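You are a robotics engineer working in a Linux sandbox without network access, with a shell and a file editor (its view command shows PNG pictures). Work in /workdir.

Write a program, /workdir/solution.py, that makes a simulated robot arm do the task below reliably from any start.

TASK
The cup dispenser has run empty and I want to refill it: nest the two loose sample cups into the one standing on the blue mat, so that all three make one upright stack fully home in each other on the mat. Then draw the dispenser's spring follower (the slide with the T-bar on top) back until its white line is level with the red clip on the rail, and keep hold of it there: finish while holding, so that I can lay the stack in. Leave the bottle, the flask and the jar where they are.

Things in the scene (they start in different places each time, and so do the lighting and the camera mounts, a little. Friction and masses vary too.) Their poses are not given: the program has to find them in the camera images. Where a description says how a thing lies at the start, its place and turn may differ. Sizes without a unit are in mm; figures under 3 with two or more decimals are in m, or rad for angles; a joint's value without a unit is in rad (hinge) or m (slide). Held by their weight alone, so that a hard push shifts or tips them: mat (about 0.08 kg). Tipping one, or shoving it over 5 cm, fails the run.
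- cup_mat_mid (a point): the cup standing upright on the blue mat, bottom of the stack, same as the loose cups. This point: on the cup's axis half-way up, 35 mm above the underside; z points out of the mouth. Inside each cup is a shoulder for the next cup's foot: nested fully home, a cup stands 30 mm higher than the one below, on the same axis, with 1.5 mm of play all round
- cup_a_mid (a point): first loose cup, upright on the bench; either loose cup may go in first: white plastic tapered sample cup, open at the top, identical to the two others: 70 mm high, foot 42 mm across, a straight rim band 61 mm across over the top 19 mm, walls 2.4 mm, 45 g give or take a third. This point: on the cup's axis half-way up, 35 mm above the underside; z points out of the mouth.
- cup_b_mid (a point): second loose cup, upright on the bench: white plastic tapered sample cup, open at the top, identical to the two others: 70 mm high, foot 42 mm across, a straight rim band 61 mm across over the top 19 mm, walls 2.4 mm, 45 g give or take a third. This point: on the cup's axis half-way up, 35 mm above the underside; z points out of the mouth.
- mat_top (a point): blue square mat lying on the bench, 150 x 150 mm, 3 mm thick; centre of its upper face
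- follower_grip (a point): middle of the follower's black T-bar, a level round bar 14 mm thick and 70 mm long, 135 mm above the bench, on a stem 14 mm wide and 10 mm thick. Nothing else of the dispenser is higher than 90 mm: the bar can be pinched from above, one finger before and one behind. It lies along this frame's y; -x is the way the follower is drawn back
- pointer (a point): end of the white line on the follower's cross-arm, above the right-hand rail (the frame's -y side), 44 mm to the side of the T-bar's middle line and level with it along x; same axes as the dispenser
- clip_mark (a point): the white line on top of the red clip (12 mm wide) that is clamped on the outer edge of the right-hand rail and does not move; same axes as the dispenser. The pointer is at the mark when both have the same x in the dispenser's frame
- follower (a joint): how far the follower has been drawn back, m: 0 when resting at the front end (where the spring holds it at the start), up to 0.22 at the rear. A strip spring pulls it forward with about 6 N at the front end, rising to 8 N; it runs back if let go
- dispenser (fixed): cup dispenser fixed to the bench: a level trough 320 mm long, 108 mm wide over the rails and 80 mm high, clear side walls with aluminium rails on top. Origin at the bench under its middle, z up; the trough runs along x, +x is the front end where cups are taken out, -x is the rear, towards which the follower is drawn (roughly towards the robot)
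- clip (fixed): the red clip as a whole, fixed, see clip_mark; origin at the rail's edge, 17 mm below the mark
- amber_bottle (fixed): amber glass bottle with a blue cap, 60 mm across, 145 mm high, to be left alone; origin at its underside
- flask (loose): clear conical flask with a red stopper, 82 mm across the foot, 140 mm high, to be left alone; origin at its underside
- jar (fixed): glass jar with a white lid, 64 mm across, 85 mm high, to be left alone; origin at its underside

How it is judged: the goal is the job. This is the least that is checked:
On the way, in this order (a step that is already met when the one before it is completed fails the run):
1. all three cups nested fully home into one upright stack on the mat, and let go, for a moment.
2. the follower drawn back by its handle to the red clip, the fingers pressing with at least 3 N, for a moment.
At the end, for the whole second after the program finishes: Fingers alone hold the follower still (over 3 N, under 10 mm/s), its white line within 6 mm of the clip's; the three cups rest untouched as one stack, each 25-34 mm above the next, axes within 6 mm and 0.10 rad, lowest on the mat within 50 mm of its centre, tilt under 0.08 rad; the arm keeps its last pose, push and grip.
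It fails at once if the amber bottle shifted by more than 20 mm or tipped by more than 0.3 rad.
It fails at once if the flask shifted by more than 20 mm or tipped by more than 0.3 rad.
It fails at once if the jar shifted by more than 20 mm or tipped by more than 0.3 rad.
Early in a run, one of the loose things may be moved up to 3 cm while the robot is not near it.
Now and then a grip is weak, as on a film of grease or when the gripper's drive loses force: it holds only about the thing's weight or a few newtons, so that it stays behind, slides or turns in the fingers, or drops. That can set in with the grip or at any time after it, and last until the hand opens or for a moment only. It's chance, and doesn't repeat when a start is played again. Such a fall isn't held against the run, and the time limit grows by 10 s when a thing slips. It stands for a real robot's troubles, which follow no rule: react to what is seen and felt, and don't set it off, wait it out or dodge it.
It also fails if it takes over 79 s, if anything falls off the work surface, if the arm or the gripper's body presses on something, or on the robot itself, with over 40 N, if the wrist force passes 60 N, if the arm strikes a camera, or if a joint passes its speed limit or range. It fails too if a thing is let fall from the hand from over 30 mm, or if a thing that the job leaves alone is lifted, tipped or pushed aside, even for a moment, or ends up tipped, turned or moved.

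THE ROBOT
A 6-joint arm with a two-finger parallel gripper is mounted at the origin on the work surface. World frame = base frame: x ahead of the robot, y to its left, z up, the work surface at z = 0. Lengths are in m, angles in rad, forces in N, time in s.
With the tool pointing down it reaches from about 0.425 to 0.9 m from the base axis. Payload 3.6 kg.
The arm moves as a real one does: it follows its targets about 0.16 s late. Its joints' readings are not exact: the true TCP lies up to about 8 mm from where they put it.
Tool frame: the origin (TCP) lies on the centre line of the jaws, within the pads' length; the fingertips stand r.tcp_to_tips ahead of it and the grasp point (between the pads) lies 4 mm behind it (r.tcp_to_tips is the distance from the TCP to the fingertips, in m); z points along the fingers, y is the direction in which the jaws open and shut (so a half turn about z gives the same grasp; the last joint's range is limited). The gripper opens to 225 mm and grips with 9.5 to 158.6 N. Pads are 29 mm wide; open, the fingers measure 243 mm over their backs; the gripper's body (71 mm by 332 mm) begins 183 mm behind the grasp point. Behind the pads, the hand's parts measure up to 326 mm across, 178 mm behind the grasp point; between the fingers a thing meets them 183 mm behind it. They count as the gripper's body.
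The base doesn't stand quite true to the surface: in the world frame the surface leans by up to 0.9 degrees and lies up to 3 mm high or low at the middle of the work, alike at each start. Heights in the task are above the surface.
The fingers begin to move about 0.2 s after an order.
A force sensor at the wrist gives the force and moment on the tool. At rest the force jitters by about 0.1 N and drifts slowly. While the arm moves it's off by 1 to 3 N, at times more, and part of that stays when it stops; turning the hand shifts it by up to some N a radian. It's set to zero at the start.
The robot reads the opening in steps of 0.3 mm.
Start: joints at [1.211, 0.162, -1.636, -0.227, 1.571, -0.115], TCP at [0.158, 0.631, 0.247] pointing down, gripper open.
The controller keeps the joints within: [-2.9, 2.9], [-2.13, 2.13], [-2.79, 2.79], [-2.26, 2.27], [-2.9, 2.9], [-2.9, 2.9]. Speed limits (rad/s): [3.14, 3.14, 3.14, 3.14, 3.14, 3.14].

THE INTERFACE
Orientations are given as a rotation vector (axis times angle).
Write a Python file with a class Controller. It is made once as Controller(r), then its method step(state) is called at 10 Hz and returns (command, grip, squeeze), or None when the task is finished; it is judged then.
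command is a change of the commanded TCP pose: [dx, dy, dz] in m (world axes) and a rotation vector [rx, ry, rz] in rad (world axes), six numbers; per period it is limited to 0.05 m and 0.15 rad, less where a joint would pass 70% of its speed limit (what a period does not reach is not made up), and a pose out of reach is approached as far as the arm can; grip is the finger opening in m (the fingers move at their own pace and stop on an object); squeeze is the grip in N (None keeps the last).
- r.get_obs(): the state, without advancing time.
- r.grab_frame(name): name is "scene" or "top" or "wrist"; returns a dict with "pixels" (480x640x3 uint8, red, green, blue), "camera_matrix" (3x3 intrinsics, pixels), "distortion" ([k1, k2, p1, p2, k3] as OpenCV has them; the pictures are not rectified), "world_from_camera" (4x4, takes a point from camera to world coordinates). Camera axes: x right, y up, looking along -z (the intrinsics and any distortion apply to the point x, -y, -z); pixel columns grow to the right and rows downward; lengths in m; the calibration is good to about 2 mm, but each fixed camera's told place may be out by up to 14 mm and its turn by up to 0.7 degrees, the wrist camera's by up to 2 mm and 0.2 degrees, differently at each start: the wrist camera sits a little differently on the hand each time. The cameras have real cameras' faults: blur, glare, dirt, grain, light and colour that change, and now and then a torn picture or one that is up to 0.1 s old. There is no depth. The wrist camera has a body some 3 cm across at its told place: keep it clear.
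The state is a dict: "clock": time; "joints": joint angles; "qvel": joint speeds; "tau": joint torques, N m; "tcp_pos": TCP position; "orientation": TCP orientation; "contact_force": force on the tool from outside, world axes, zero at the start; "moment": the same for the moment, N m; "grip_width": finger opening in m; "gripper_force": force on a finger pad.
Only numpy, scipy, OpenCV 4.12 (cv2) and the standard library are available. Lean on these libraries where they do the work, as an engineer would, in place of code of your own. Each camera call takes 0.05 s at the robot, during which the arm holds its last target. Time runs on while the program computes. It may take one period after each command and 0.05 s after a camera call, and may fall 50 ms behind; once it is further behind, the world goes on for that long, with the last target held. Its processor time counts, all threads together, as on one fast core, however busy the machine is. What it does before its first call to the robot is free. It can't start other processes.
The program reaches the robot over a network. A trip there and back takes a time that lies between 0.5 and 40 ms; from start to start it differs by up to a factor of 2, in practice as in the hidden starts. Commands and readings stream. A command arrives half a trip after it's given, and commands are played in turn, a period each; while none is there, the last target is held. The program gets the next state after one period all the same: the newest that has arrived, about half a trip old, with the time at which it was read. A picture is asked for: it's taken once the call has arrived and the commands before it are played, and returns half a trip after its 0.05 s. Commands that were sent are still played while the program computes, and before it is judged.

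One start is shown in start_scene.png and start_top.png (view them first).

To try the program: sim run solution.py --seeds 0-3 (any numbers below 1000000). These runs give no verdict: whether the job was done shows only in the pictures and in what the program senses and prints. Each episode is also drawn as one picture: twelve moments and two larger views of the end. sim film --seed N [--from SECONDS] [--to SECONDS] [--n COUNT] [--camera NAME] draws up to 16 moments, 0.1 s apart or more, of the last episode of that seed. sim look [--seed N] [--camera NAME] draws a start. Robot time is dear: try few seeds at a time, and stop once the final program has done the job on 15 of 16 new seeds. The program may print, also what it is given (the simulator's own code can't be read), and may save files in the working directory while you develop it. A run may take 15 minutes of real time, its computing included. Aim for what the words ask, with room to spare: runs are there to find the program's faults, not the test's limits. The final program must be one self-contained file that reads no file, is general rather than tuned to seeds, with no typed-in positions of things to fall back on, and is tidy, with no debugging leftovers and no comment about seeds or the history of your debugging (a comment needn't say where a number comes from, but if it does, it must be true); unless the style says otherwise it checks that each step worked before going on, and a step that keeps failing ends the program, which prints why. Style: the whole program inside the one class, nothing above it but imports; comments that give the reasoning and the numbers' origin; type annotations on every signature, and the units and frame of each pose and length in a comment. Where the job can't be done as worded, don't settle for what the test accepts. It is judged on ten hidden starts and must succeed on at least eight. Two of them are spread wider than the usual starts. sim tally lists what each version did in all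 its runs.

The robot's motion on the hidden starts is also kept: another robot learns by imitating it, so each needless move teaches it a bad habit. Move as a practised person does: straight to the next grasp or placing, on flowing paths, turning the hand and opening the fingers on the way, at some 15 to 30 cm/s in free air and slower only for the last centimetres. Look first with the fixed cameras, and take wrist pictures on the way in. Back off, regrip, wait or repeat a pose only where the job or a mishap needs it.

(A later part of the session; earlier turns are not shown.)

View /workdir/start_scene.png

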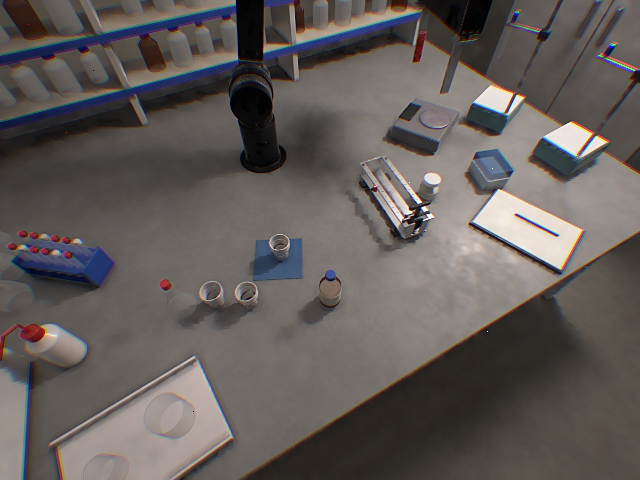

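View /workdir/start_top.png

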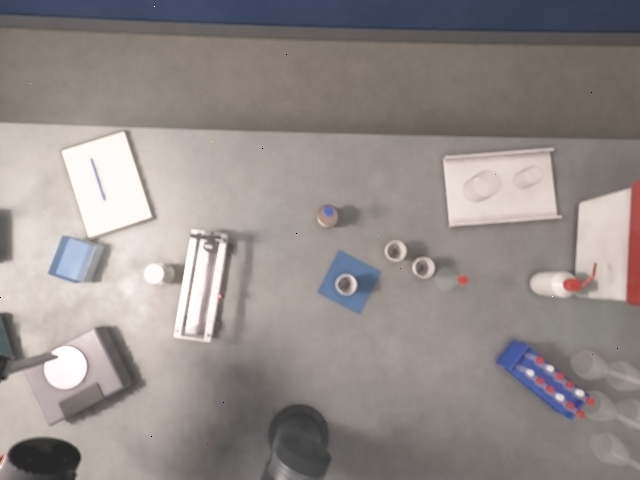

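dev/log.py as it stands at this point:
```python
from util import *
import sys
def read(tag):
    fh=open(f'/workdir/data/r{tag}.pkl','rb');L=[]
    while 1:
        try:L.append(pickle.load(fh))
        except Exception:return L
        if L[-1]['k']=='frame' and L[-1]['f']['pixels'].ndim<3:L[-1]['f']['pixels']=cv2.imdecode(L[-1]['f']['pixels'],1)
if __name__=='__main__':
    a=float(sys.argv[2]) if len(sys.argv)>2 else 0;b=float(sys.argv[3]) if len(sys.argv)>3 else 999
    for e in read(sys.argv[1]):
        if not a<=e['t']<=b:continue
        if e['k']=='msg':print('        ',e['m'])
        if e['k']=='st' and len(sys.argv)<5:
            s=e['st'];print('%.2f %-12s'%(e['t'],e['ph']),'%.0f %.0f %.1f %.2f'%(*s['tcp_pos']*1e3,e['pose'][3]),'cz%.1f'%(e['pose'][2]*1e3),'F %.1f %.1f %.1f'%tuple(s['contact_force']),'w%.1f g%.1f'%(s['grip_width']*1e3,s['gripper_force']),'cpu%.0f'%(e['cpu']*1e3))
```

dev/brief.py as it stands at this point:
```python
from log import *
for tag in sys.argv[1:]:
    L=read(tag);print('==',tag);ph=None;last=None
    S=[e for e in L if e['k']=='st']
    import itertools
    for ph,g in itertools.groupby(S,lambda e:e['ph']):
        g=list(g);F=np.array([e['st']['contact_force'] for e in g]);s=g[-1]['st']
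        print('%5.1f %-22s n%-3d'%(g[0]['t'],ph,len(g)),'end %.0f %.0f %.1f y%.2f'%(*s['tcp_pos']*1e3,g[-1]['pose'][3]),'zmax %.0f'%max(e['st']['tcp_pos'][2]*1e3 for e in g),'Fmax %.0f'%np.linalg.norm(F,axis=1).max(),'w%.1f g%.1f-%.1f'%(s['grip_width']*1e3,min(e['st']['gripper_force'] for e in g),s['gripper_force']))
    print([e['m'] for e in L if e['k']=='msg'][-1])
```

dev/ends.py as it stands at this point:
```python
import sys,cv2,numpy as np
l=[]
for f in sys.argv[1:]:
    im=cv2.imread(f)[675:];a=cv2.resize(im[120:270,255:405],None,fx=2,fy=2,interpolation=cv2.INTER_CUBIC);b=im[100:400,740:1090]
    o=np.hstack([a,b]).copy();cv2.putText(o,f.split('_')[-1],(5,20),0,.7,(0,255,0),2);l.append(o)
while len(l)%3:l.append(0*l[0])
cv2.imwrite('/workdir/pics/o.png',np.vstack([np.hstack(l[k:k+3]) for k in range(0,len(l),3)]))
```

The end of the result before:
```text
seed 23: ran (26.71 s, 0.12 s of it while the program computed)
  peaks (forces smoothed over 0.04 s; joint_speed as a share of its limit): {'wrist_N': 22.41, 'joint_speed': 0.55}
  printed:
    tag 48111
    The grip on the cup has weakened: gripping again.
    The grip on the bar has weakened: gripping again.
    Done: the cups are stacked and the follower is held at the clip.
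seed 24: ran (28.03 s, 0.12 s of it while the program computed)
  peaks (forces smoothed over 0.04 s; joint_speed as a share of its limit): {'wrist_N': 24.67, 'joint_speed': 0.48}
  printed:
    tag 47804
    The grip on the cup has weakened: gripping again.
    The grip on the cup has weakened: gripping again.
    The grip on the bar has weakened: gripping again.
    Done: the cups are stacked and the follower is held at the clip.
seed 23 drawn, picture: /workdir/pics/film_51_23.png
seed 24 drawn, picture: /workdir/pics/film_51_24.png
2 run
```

```bash
cd /workdir/dev && python3 log.py 48111 5.3 9; echo; python3 log.py 48111 21.5 27; python3 brief.py 47804;  python3 log.py 47804 5.3 11; cd ..; python3 dev/ends.py pics/film_51_*.png
```

View /workdir/pics/film_51_24.png

```text
5.33 pick/grip_cup/close 360 -252 57.6 -0.23 cz56.8 F -0.2 -0.5 0.0 w79.5 g0.0 cpu0
5.43 pick/grip_cup/close 360 -252 57.5 -0.23 cz56.8 F -0.4 -0.6 0.1 w66.9 g0.0 cpu0
5.53 nest/travel  361 -252 57.5 -0.23 cz59.8 F -0.6 -0.5 0.7 w61.2 g11.0 cpu7
5.63 nest/travel  361 -252 57.5 -0.23 cz68.7 F -0.7 -0.4 1.2 w61.2 g11.0 cpu0
         rim [-0.1 -0.  12.3] -> [ 0.4 -0.3 11.8]
5.73 nest/travel  360 -251 57.4 -0.23 cz83.5 F 1.3 -2.3 4.3 w61.2 g11.0 cpu34
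5.90 nest/travel  358 -249 63.5 -0.23 cz101.0 F -1.2 -2.0 -1.8 w61.2 g11.0 cpu1
6.00 nest/regrip_cup/lower 361 -245 73.4 -0.23 cz99.1 F -2.2 -2.9 -1.3 w61.2 g2.0 cpu0
6.10 nest/regrip_cup/lower 366 -237 87.4 -0.23 cz93.6 F 0.6 2.1 3.3 w61.2 g2.0 cpu0
6.20 nest/regrip_cup/lower 369 -234 95.1 -0.23 cz84.5 F 0.7 1.3 2.8 w61.2 g2.0 cpu0
6.30 nest/regrip_cup/lower 368 -236 95.5 -0.23 cz73.5 F -2.2 3.0 -1.4 w61.2 g2.0 cpu0
6.40 nest/regrip_cup/lower 368 -245 93.5 -0.23 cz64.3 F 0.3 -1.9 3.1 w61.2 g2.0 cpu0
6.50 nest/regrip_cup/settle 365 -250 84.5 -0.23 cz58.7 F -1.5 -1.7 0.1 w61.2 g2.0 cpu0
6.60 nest/regrip_cup/settle 364 -252 74.7 -0.23 cz56.8 F -0.8 -1.8 -1.0 w61.2 g2.0 cpu0
6.70 nest/regrip_cup/settle 363 -253 67.2 -0.23 cz56.8 F 0.0 -0.8 -0.7 w61.2 g2.0 cpu0
6.80 nest/regrip_cup/settle 363 -253 62.3 -0.23 cz56.8 F -0.4 -1.0 -0.7 w61.2 g2.0 cpu0
6.90 nest/regrip_cup/settle 362 -252 59.7 -0.23 cz56.8 F -0.4 -0.7 -0.5 w61.2 g2.0 cpu0
7.00 nest/regrip_cup/open 361 -252 58.6 -0.23 cz56.8 F -0.5 -0.8 -0.3 w61.2 g2.0 cpu0
7.10 nest/regrip_cup/open 361 -252 58.0 -0.23 cz56.8 F -0.4 -0.9 -0.1 w61.2 g11.0 cpu0
7.20 nest/regrip_cup/open 361 -252 57.7 -0.23 cz56.8 F -0.4 -0.7 -0.4 w61.2 g11.0 cpu0
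7.30 nest/regrip_cup/open 361 -252 57.6 -0.23 cz56.8 F -0.6 -1.0 0.4 w67.8 g0.0 cpu0
         rim [ 360.4 -251.7   69.8] -> [ 361.3 -251.9   69.7]
7.40 nest/regrip_cup/grip_cup/lower 361 -251 57.5 -0.23 cz56.8 F -0.6 -0.9 0.5 w80.4 g0.0 cpu25
7.57 nest/regrip_cup/grip_cup/close 361 -251 57.4 -0.23 cz56.8 F -0.2 -0.9 0.4 w85.8 g0.0 cpu0
7.67 nest/regrip_cup/grip_cup/close 361 -251 57.3 -0.23 cz56.8 F -0.4 -0.9 0.5 w86.1 g0.0 cpu0
7.77 nest/regrip_cup/grip_cup/close 361 -251 57.1 -0.23 cz56.8 F -0.4 -0.9 0.3 w86.1 g0.0 cpu0
7.87 nest/regrip_cup/grip_cup/close 360 -251 56.8 -0.23 cz56.8 F -0.4 -0.9 0.4 w86.1 g0.0 cpu0
7.97 nest/regrip_cup/grip_cup/close 360 -251 56.6 -0.23 cz56.8 F -0.4 -0.7 0.1 w86.1 g0.0 cpu0
8.07 nest/regrip_cup/grip_cup/close 360 -251 56.6 -0.23 cz56.8 F -0.2 -0.8 0.3 w79.5 g0.0 cpu0
8.17 nest/regrip_cup/grip_cup/close 360 -251 56.5 -0.23 cz56.8 F -0.2 -0.6 0.4 w66.9 g0.0 cpu0
         rim [ 1.  -0.2 13.3] -> [ 0.8 -0.2 12.8]
8.27 nest/travel  360 -251 56.5 -0.23 cz59.8 F -0.2 -0.8 0.8 w61.2 g11.0 cpu25
8.43 nest/travel  360 -251 56.6 -0.23 cz68.7 F -0.4 -0.8 0.9 w61.2 g11.0 cpu0
8.53 nest/travel  360 -251 56.8 -0.23 cz83.5 F 0.2 -0.9 -1.8 w61.2 g11.0 cpu0
         rim [ 1.  -0.2 13.3] -> [ 0.9 -0.2 12.9]
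         rim [455.8 -81.7  73.6] -> [456.4 -82.2  74.3]
8.63 nest/travel  360 -250 61.7 -0.23 cz101.2 F -1.2 -1.9 -2.6 w61.2 g11.0 cpu37
8.80 nest/travel  365 -244 78.2 -0.23 cz118.8 F -1.9 -3.5 -1.4 w61.2 g11.0 cpu0
8.90 nest/travel  369 -235 89.4 -0.23 cz135.2 F -1.7 -2.7 -1.5 w61.2 g11.0 cpu0
         rim [ 1.  -0.2 13.3] -> [ 0.9 -0.3 12.6]
         rim [456.1 -81.8  73.9] -> [456.4 -81.2  74.5]
9.00 nest/travel  378 -220 105.3 -0.23 cz147.5 F -0.1 -2.3 -0.7 w61.2 g11.0 cpu41

21.52 take_bar/close 589 274 156.0 -1.80 cz127.8 F -0.7 -0.6 0.7 w46.0 g0.0 cpu1
21.62 take_bar/close 588 273 144.4 -1.80 cz122.9 F -1.6 -0.5 0.0 w46.0 g0.0 cpu0
21.72 take_bar/close 588 273 134.5 -1.80 cz121.4 F -1.1 -0.6 -0.8 w46.0 g0.0 cpu0
21.82 take_bar/close 587 273 127.3 -1.80 cz121.4 F -1.0 -0.2 -1.4 w46.0 g0.0 cpu0
21.92 take_bar/close 587 273 123.6 -1.80 cz121.4 F -1.6 -0.6 -0.4 w46.0 g0.0 cpu0
22.02 take_bar/close 587 273 122.4 -1.80 cz121.4 F -1.6 -0.6 0.5 w39.5 g0.0 cpu0
22.12 take_bar/close 587 273 122.3 -1.80 cz121.4 F -1.2 -0.5 0.7 w26.9 g0.0 cpu0
22.22 take_bar/close 588 273 122.3 -1.80 cz121.4 F 5.2 -2.2 -3.0 w13.7 g8.2 cpu0
22.32 draw         588 273 122.3 -1.80 cz121.4 F 5.0 -0.3 -2.8 w13.7 g17.0 cpu0
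22.42 draw         588 273 122.3 -1.80 cz121.4 F 4.9 -0.4 -2.9 w13.7 g17.0 cpu0
22.52 draw         588 273 122.2 -1.80 cz121.4 F 4.0 -0.9 2.7 w13.7 g17.0 cpu0
22.62 draw         588 273 122.1 -1.80 cz121.5 F 4.0 -1.2 21.8 w13.7 g17.0 cpu0
22.72 draw         586 273 122.1 -1.80 cz121.6 F 8.8 7.6 18.4 w13.7 g17.0 cpu0
22.82 draw         580 275 122.0 -1.80 cz121.9 F 8.9 9.0 17.3 w13.7 g17.0 cpu1
22.92 draw         569 277 121.9 -1.80 cz122.2 F 9.6 9.1 14.5 w13.7 g17.0 cpu0
23.02 draw         556 280 121.7 -1.80 cz122.4 F 9.3 9.2 12.1 w13.7 g17.0 cpu0
23.12 draw         541 284 121.6 -1.80 cz122.6 F 9.4 8.2 8.3 w13.7 g17.0 cpu0
23.22 draw/open    525 287 121.4 -1.80 cz122.7 F 9.9 8.6 4.7 w13.7 g2.0 cpu0
23.32 draw/open    509 291 121.2 -1.80 cz122.8 F 9.9 8.8 2.8 w13.7 g17.0 cpu0
23.42 draw/open    495 294 121.0 -1.80 cz122.8 F 7.9 9.0 1.3 w13.7 g17.0 cpu0
23.52 draw/open    484 296 120.8 -1.80 cz122.8 F 5.7 5.9 1.3 w20.0 g4.0 cpu0
23.62 draw/close   478 298 120.8 -1.80 cz122.8 F 6.9 6.8 1.1 w26.9 g3.9 cpu0
23.72 draw/close   476 298 120.8 -1.80 cz122.8 F 7.9 6.5 0.9 w27.7 g3.9 cpu1
23.82 draw/close   475 298 120.8 -1.80 cz122.8 F 8.2 6.5 1.1 w27.7 g3.9 cpu0
23.92 draw/close   475 298 120.8 -1.80 cz122.8 F 8.6 6.6 1.0 w27.7 g3.9 cpu0
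24.02 draw/close   475 298 120.8 -1.80 cz122.8 F 8.5 6.7 1.0 w27.7 g3.9 cpu0
24.12 draw/close   475 298 120.8 -1.80 cz122.8 F 9.0 5.6 0.9 w21.4 g3.9 cpu0
24.22 draw         475 298 120.7 -1.80 cz122.8 F 8.4 6.4 -0.2 w13.7 g17.3 cpu1
         disp True namespace(clip=array([0.42801716, 0.24704766]), yaw=-0.22652266097068785, sightings=3, reach=np.float64(0.15250000000000002), gap=np.float64(0.03417085658889481), tcp=array([0.47500986, 0.29826141, 0.12073624]))
24.32 draw         475 298 120.8 -1.80 cz122.8 F 8.4 6.5 -0.2 w13.7 g17.0 cpu15
24.48 draw         473 299 120.7 -1.80 cz122.8 F 9.8 7.2 0.4 w13.7 g17.0 cpu0
24.57 draw         469 300 120.7 -1.80 cz122.8 F 10.0 5.8 -0.6 w13.7 g17.0 cpu0
24.68 draw         462 301 120.6 -1.80 cz122.8 F 9.2 5.2 -1.2 w13.7 g17.0 cpu1
24.77 draw         455 303 120.5 -1.80 cz122.8 F 7.9 4.3 -1.0 w13.7 g17.0 cpu0
24.88 draw         449 304 120.4 -1.80 cz122.8 F 7.4 3.3 -1.5 w13.7 g17.0 cpu0
24.98 draw         446 305 120.4 -1.80 cz122.8 F 7.4 2.6 -0.7 w13.7 g17.0 cpu0
25.07 draw         445 305 120.3 -1.80 cz122.8 F 7.6 2.3 -0.6 w13.7 g17.0 cpu0
         disp True namespace(clip=array([0.42817672, 0.24658408]), yaw=-0.22652266097068785, sightings=3, reach=np.float64(0.15250000000000002), gap=np.float64(0.0025), tcp=array([0.44410905, 0.30533739, 0.12034916]))
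25.18 draw         444 305 120.4 -1.80 cz122.8 F 7.7 2.5 -0.5 w13.7 g17.0 cpu13
         disp True namespace(clip=array([0.42807426, 0.24670916]), yaw=-0.22652266097068785, sightings=3, reach=np.float64(0.15250000000000002), gap=np.float64(0.0025), tcp=array([0.44401493, 0.30535717, 0.12034768]))
25.34              444 305 120.4 -1.80 cz122.8 F 7.9 2.5 -0.6 w13.7 g17.0 cpu16
== 47804
  0.0 pick/travel            n36  end 531 -199 114.5 y0.43 zmax 246 Fmax 3 w86.1 g0.0-0.0
  4.2 pick/grip_cup/lower    n5   end 554 -252 95.1 y0.43 zmax 112 Fmax 2 w86.1 g0.0-0.0
  4.7 pick/grip_cup/close    n7   end 553 -252 55.1 y0.43 zmax 87 Fmax 1 w65.8 g0.0-0.0
  5.4 nest/travel            n1   end 553 -252 55.0 y0.43 zmax 55 Fmax 2 w61.5 g11.0-11.0
  5.6 nest/regrip_cup/lower  n1   end 553 -252 55.0 y0.43 zmax 55 Fmax 0 w59.5 g3.0-3.0
  5.7 nest/regrip_cup/settle n3   end 552 -251 54.2 y0.43 zmax 55 Fmax 1 w59.5 g7.0-7.0
  6.0 nest/regrip_cup/open   n4   end 552 -251 54.2 y0.43 zmax 54 Fmax 1 w66.6 g0.0-0.0
  6.4 nest/regrip_cup/grip_cup/lower n1   end 552 -251 54.2 y0.43 zmax 54 Fmax 0 w79.5 g0.0-0.0
  6.5 nest/regrip_cup/grip_cup/close n7   end 550 -250 54.2 y0.43 zmax 55 Fmax 1 w65.8 g0.0-0.0
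  7.2 nest/travel            n4   end 547 -248 60.5 y0.43 zmax 61 Fmax 4 w59.2 g11.0-11.0
  7.7 nest/regrip_cup/lower  n5   end 547 -240 89.2 y0.43 zmax 96 Fmax 5 w59.2 g2.0-2.0
  8.2 nest/regrip_cup/settle n5   end 551 -250 55.9 y0.43 zmax 81 Fmax 2 w59.2 g2.0-2.0
  8.7 nest/regrip_cup/open   n4   end 550 -250 54.8 y0.43 zmax 55 Fmax 1 w66.6 g0.0-0.0
  9.1 nest/regrip_cup/grip_cup/lower n1   end 550 -250 54.7 y0.43 zmax 55 Fmax 1 w79.5 g0.0-0.0
  9.3 nest/regrip_cup/grip_cup/close n7   end 549 -249 53.7 y0.43 zmax 55 Fmax 1 w65.8 g0.0-0.0
 10.0 nest/travel            n11  end 525 -126 155.8 y0.43 zmax 156 Fmax 3 w59.2 g11.0-11.0
 11.3 nest/lower             n15  end 512 -73 85.7 y0.43 zmax 155 Fmax 2 w59.2 g11.0-11.0
 12.8 nest/open              n4   end 511 -73 83.2 y0.43 zmax 85 Fmax 23 w66.6 g0.0-0.0
 13.2 pick/travel            n14  end 652 -227 121.5 y0.92 zmax 136 Fmax 5 w86.1 g0.0-0.0
 14.9 pick/grip_cup/lower    n5   end 683 -268 95.2 y0.93 zmax 119 Fmax 2 w86.1 g0.0-0.0
 15.4 pick/grip_cup/close    n7   end 684 -270 56.3 y0.93 zmax 88 Fmax 3 w65.8 g0.0-0.0
 16.1 nest/travel            n14  end 542 -105 183.2 y0.93 zmax 183 Fmax 5 w59.5 g11.0-11.0
 17.9 nest/lower             n13  end 513 -71 118.0 y0.93 zmax 183 Fmax 2 w59.5 g11.0-11.0
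 19.2 nest/open              n4   end 513 -71 114.6 y0.93 zmax 116 Fmax 16 w66.6 g0.0-0.0
 19.6 take_bar/travel        n24  end 681 77 180.7 y-1.55 zmax 181 Fmax 2 w46.0 g0.0-0.0
 22.3 take_bar/lower         n5   end 709 93 165.6 y-1.56 zmax 180 Fmax 4 w46.0 g0.0-0.0
 22.9 take_bar/close         n7   end 708 89 121.2 y-1.56 zmax 155 Fmax 1 w26.0 g0.0-0.0
 23.6 draw                   n9   end 658 89 120.4 y-1.56 zmax 121 Fmax 25 w13.4 g16.6-17.0
 24.5 draw/open              n4   end 600 88 119.7 y-1.56 zmax 120 Fmax 18 w20.9 g2.0-3.9
 24.9 draw/close             n6   end 591 88 119.6 y-1.56 zmax 120 Fmax 12 w20.3 g3.9-4.0
 25.5 draw                   n11  end 555 87 119.2 y-1.56 zmax 120 Fmax 17 w13.4 g17.0-17.0
 26.7                        n1   end 555 87 119.2 y-1.56 zmax 119 Fmax 17 w13.4 g17.0-17.0
disp True namespace(clip=array([0.55761728, 0.02669794]), yaw=0.013684736555442216, sightings=2, reach=np.float64(0.156), gap=np.float64(0.0), tcp=array([0.55499072, 0.08729722, 0.11919827]))
5.33 pick/grip_cup/close 553 -252 55.1 0.43 cz54.0 F 0.3 0.3 -0.0 w65.8 g0.0 cpu0
         rim [-0.6 -0.  12. ] -> [-1.1  1.9 11.6]
         rim [511.  -71.8  71.6] -> [512.1 -72.9  73.4]
         rim [ 684.5 -270.7   68.3] -> [ 684.4 -270.1   69.6]
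5.43 nest/travel  553 -252 55.0 0.43 cz57.0 F 0.0 0.5 2.1 w61.5 g11.0 cpu46
5.59 nest/regrip_cup/lower 553 -252 55.0 0.43 cz56.5 F 0.4 -0.1 0.1 w59.5 g3.0 cpu0
5.69 nest/regrip_cup/settle 553 -252 55.0 0.43 cz55.5 F 0.1 0.1 0.3 w59.5 g7.0 cpu0
5.79 nest/regrip_cup/settle 552 -251 54.4 0.43 cz54.5 F 0.0 0.3 0.5 w59.5 g7.0 cpu0
5.89 nest/regrip_cup/settle 552 -251 54.2 0.43 cz54.0 F 0.3 0.3 0.7 w59.5 g7.0 cpu1
5.99 nest/regrip_cup/open 552 -251 54.2 0.43 cz54.0 F 0.2 0.0 0.7 w59.5 g7.0 cpu0
6.09 nest/regrip_cup/open 552 -251 54.2 0.43 cz54.0 F -0.0 0.2 0.8 w59.5 g7.0 cpu0
6.19 nest/regrip_cup/open 552 -251 54.2 0.43 cz54.0 F 0.1 0.2 0.8 w59.5 g7.0 cpu1
6.29 nest/regrip_cup/open 552 -251 54.2 0.43 cz54.0 F -0.1 -0.1 0.5 w66.6 g0.0 cpu0
         rim [ 552.5 -251.8   67. ] -> [ 550.3 -250.    68. ]
6.39 nest/regrip_cup/grip_cup/lower 552 -251 54.2 0.43 cz54.0 F -0.1 0.1 0.4 w79.5 g0.0 cpu19
6.55 nest/regrip_cup/grip_cup/close 552 -251 54.5 0.43 cz54.0 F 0.3 0.4 0.4 w85.8 g0.0 cpu0
6.65 nest/regrip_cup/grip_cup/close 553 -252 54.7 0.43 cz54.0 F 0.2 0.4 0.4 w86.1 g0.0 cpu1
6.75 nest/regrip_cup/grip_cup/close 552 -251 54.0 0.43 cz54.0 F 0.0 0.5 0.4 w86.1 g0.0 cpu0
6.85 nest/regrip_cup/grip_cup/close 551 -250 53.0 0.43 cz54.0 F -0.1 0.4 -0.5 w86.1 g0.0 cpu1
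6.95 nest/regrip_cup/grip_cup/close 550 -250 53.4 0.43 cz54.0 F -0.0 0.1 0.4 w86.1 g0.0 cpu0
7.05 nest/regrip_cup/grip_cup/close 550 -250 53.9 0.43 cz54.0 F 0.4 0.5 0.3 w78.6 g0.0 cpu0
7.15 nest/regrip_cup/grip_cup/close 550 -250 54.2 0.43 cz54.0 F 0.4 0.3 -0.0 w65.8 g0.0 cpu0
7.25 nest/travel  550 -250 54.4 0.43 cz57.0 F 0.2 0.1 -0.1 w59.2 g11.0 cpu1
         rim [-0.2  1.  12.6] -> [-0.1  1.9 13. ]
         rim [511.3 -72.   72. ] -> [512.  -72.8  73.2]
         rim [ 684.4 -270.3   69.1] -> [ 684.4 -270.    69.8]
7.35 nest/travel  550 -250 54.6 0.43 cz66.1 F 0.2 0.1 -1.0 w59.2 g11.0 cpu52
7.51 nest/travel  551 -250 57.4 0.43 cz81.3 F 1.3 -0.5 -0.4 w59.2 g11.0 cpu0
7.61 nest/travel  547 -248 60.5 0.43 cz99.8 F -0.3 0.1 -3.8 w59.2 g11.0 cpu0
7.71 nest/regrip_cup/lower 545 -245 72.3 0.43 cz98.0 F 0.6 -2.6 -1.3 w59.2 g2.0 cpu0
7.81 nest/regrip_cup/lower 544 -236 88.0 0.43 cz92.5 F -1.1 3.6 3.5 w59.2 g2.0 cpu0
7.91 nest/regrip_cup/lower 544 -233 95.5 0.43 cz83.3 F -0.5 2.3 2.9 w59.2 g2.0 cpu0
8.01 nest/regrip_cup/lower 546 -235 96.1 0.43 cz72.3 F 0.9 1.9 4.4 w59.2 g2.0 cpu0
8.11 nest/regrip_cup/lower 547 -240 89.2 0.43 cz62.8 F -0.0 0.5 0.7 w59.2 g2.0 cpu0
8.21 nest/regrip_cup/settle 551 -247 81.2 0.43 cz56.7 F 0.0 -0.5 -1.0 w59.2 g2.0 cpu0
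8.31 nest/regrip_cup/settle 554 -251 72.9 0.43 cz54.3 F 0.7 -1.3 0.2 w59.2 g2.0 cpu0
8.41 nest/regrip_cup/settle 553 -251 63.7 0.43 cz54.0 F -0.2 -0.4 -1.8 w59.2 g2.0 cpu0
8.51 nest/regrip_cup/settle 552 -250 58.1 0.43 cz54.0 F -0.2 0.5 -1.2 w59.2 g2.0 cpu0
8.61 nest/regrip_cup/settle 551 -250 55.9 0.43 cz54.0 F -0.1 0.4 -0.5 w59.2 g2.0 cpu0
8.71 nest/regrip_cup/open 551 -250 55.2 0.43 cz54.0 F 0.2 0.2 -0.2 w59.2 g2.0 cpu0
8.81 nest/regrip_cup/open 551 -250 55.0 0.43 cz54.0 F 0.3 0.2 -0.1 w59.2 g11.0 cpu0
8.91 nest/regrip_cup/open 550 -250 54.8 0.43 cz54.0 F 0.3 0.3 -0.1 w59.2 g11.0 cpu0
9.01 nest/regrip_cup/open 550 -250 54.8 0.43 cz54.0 F -0.0 0.1 0.5 w66.6 g0.0 cpu0
         rim [ 550.1 -250.2   67. ] -> [ 550.  -248.6   67.7]
9.11 nest/regrip_cup/grip_cup/lower 550 -250 54.7 0.43 cz54.0 F 0.0 0.0 0.6 w79.5 g0.0 cpu18
9.28 nest/regrip_cup/grip_cup/close 550 -250 54.6 0.43 cz54.0 F 0.4 0.2 0.4 w85.8 g0.0 cpu1
9.38 nest/regrip_cup/grip_cup/close 550 -250 54.5 0.43 cz54.0 F 0.3 0.3 0.6 w86.1 g0.0 cpu0
9.47 nest/regrip_cup/grip_cup/close 550 -250 54.2 0.43 cz54.0 F -0.0 0.2 0.5 w86.1 g0.0 cpu0
9.57 nest/regrip_cup/grip_cup/close 549 -249 53.8 0.43 cz54.0 F 0.3 0.1 0.4 w86.1 g0.0 cpu0
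9.68 nest/regrip_cup/grip_cup/close 549 -249 53.8 0.43 cz54.0 F 0.3 0.3 0.5 w86.1 g0.0 cpu0
9.78 nest/regrip_cup/grip_cup/close 549 -249 53.7 0.43 cz54.0 F 0.4 0.4 0.3 w78.6 g0.0 cpu0
9.88 nest/regrip_cup/grip_cup/close 549 -249 53.7 0.43 cz54.0 F 0.2 0.6 0.1 w65.8 g0.0 cpu0
9.97 nest/travel  549 -249 53.7 0.43 cz57.0 F -0.1 0.5 0.6 w59.2 g11.0 cpu1
10.07 nest/travel  549 -249 53.7 0.43 cz66.1 F 0.3 0.2 0.7 w59.2 g11.0 cpu0
         rim [ 0.8  1.9 13.3] -> [ 0.7  1.8 13.2]
         rim [511.6 -72.3  72.3] -> [511.9 -72.7  73. ]
         rim [ 684.4 -270.1   69.5] -> [ 684.3 -269.9   69.9]
10.18 nest/travel  549 -249 54.5 0.43 cz81.5 F 1.2 -0.6 -0.2 w59.2 g11.0 cpu45
10.34 nest/travel  546 -245 61.5 0.43 cz100.3 F 0.0 -0.9 -2.7 w59.2 g11.0 cpu0
10.44 nest/travel  546 -241 72.7 0.43 cz119.5 F 0.3 -2.2 -2.4 w59.2 g11.0 cpu0
         rim [ 0.8  1.9 13.3] -> [ 0.6  1.8 12.7]
         rim [511.7 -72.4  72.6] -> [511.6 -71.5  72.6]
         rim [ 684.3 -270.    69.7] -> [ 684.1 -269.    70.6]
10.54 nest/travel  545 -231 89.2 0.43 cz136.6 F 0.4 -2.6 -1.2 w59.2 g11.0 cpu38
10.71 nest/travel  541 -209 115.0 0.43 cz148.2 F 0.5 -2.0 -0.4 w59.2 g11.0 cpu0
10.81 nest/travel  537 -193 127.4 0.43 cz153.3 F 1.0 -1.6 -0.8 w59.2 g11.0 cpu0
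         rim [ 0.8  1.9 13.3] -> [ 0.8  2.  12.6]
         rim [511.6 -71.9  72.5] -> [511.3 -71.6  72.4]
         rim [ 684.2 -269.5   70.1] -> [ 683.7 -268.2   69.7]
10.91 nest/travel  535 -173 142.7 0.43 cz154.2 F -0.2 0.2 -0.1 w59.2 g11.0 cpu43
```

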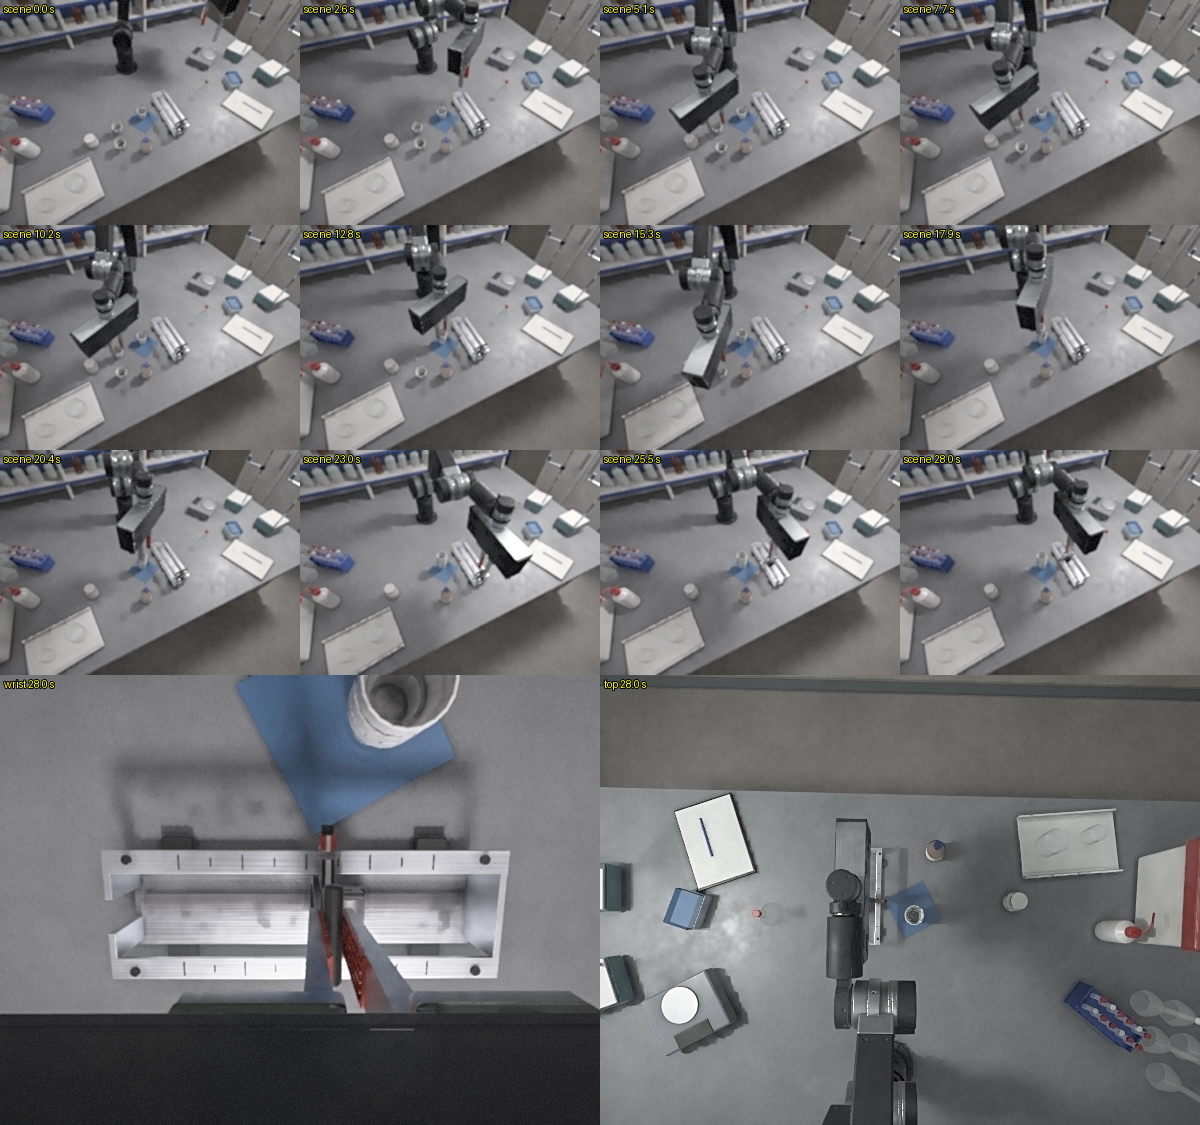

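```bash
cd /workdir/dev && cat > jl.py <<'E'
from log import *
import glob,os,re
fs=sorted(glob.glob('/workdir/data/r4*.pkl'),key=os.path.getmtime)
for f in fs:
    L=read(f[-9:-4]);S=[e for e in L if e['k']=='st'];J=np.array([e['st']['joints'] for e in S])
    B=[e for e in S if e['ph'].startswith(('draw','take_bar/close'))]
    if not B: continue
    P=np.array([e['st']['tcp_pos'] for e in B]);
    print(f[-9:-4],'jmax',np.abs(J).max(0).round(2),'j6 end %.2f'%J[-1,5],'yaw %.2f'%(B[-1]['pose'][3]+np.pi/2),'az %.2f'%np.arctan2(P[-1,1],P[-1,0]),'r %.3f..%.3f'%(np.hypot(*P[-1,:2]),np.hypot(*P[0,:2])),P[0,:2].round(2))
E
python3 jl.py
```

```text
48313 jmax [1.21 0.32 2.39 0.88 1.57 2.05] j6 end 2.05 yaw -0.28 az 0.33 r 0.543..0.669 [0.66 0.13]
48593 jmax [1.21 0.41 2.3  0.79 1.57 1.9 ] j6 end 1.90 yaw 0.05 az 0.52 r 0.553..0.710 [0.65 0.28]
45826 jmax [1.21 0.32 2.39 0.91 1.57 2.17] j6 end 2.17 yaw -0.24 az 0.50 r 0.543..0.666 [0.63 0.22]
47383 jmax [1.21 0.38 2.44 0.86 1.57 2.11] j6 end 2.11 yaw -0.24 az 0.44 r 0.559..0.686 [0.66 0.2 ]
45556 jmax [1.21 0.41 2.49 0.83 1.58 1.77] j6 end 1.71 yaw 0.28 az 0.57 r 0.505..0.665 [0.59 0.32]
46979 jmax [1.21 0.32 2.31 0.88 1.57 2.09] j6 end 2.09 yaw -0.12 az 0.54 r 0.510..0.652 [0.61 0.24]
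45051 jmax [1.21 0.5  2.36 0.9  1.57 1.92] j6 end 1.92 yaw -0.16 az 0.33 r 0.544..0.692 [0.68 0.15]
49331 jmax [1.21 0.46 2.37 0.88 1.57 1.97] j6 end 1.97 yaw -0.07 az 0.50 r 0.451..0.573 [0.53 0.21]
49145 jmax [1.21 0.47 2.4  0.85 1.57 2.1 ] j6 end 1.75 yaw 0.18 az 0.51 r 0.565..0.706 [0.64 0.3 ]
46214 jmax [1.21 0.47 2.45 0.9  1.76 2.23] j6 end 2.23 yaw -0.28 az 0.53 r 0.481..0.610 [0.58 0.2 ]
49698 jmax [1.21 0.52 2.36 1.34 2.05 2.28] j6 end 1.91 yaw -0.20 az 0.28 r 0.564..0.706 [0.7  0.12]
47504 jmax [1.21 0.6  2.3  0.79 2.3  2.08] j6 end 1.72 yaw 0.18 az 0.47 r 0.500..0.644 [0.59 0.25]
49372 jmax [1.21 0.53 2.44 0.92 1.96 1.9 ] j6 end 1.90 yaw -0.13 az 0.33 r 0.546..0.702 [0.69 0.15]
48967 jmax [1.21 0.4  2.6  0.91 2.58 2.09] j6 end 1.57 yaw 0.22 az 0.35 r 0.544..0.697 [0.66 0.22]
47138 jmax [1.21 0.38 2.47 0.92 1.57 2.26] j6 end 2.26 yaw -0.27 az 0.54 r 0.572..0.687 [0.64 0.26]
49322 jmax [1.21 0.34 2.51 0.93 1.57 1.88] j6 end 1.88 yaw -0.08 az 0.37 r 0.521..0.675 [0.65 0.18]
46467 jmax [1.21 0.46 2.28 0.88 1.57 1.97] j6 end 1.97 yaw -0.09 az 0.45 r 0.520..0.656 [0.62 0.22]
48259 jmax [1.21 0.47 2.51 0.92 1.57 2.  ] j6 end 2.00 yaw -0.24 az 0.33 r 0.553..0.674 [0.66 0.14]
49211 jmax [1.21 0.36 2.49 0.93 1.57 1.56] j6 end 1.56 yaw 0.02 az 0.15 r 0.533..0.691 [0.69 0.08]
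49728 jmax [1.21 0.42 2.51 0.89 1.57 2.1 ] j6 end 2.10 yaw -0.26 az 0.43 r 0.460..0.592 [0.57 0.15]
49131 jmax [1.21 0.51 2.51 0.82 1.57 2.18] j6 end 2.18 yaw -0.24 az 0.50 r 0.560..0.680 [0.64 0.23]
45906 jmax [1.21 0.37 2.33 0.81 1.57 1.67] j6 end 1.67 yaw 0.10 az 0.34 r 0.542..0.696 [0.67 0.2 ]
48111 jmax [1.21 0.32 2.53 0.91 1.57 2.26] j6 end 2.26 yaw -0.23 az 0.60 r 0.539..0.649 [0.59 0.27]
47804 jmax [1.21 0.54 2.31 0.84 1.57 1.58] j6 end 1.58 yaw 0.01 az 0.16 r 0.562..0.716 [0.71 0.09]
```

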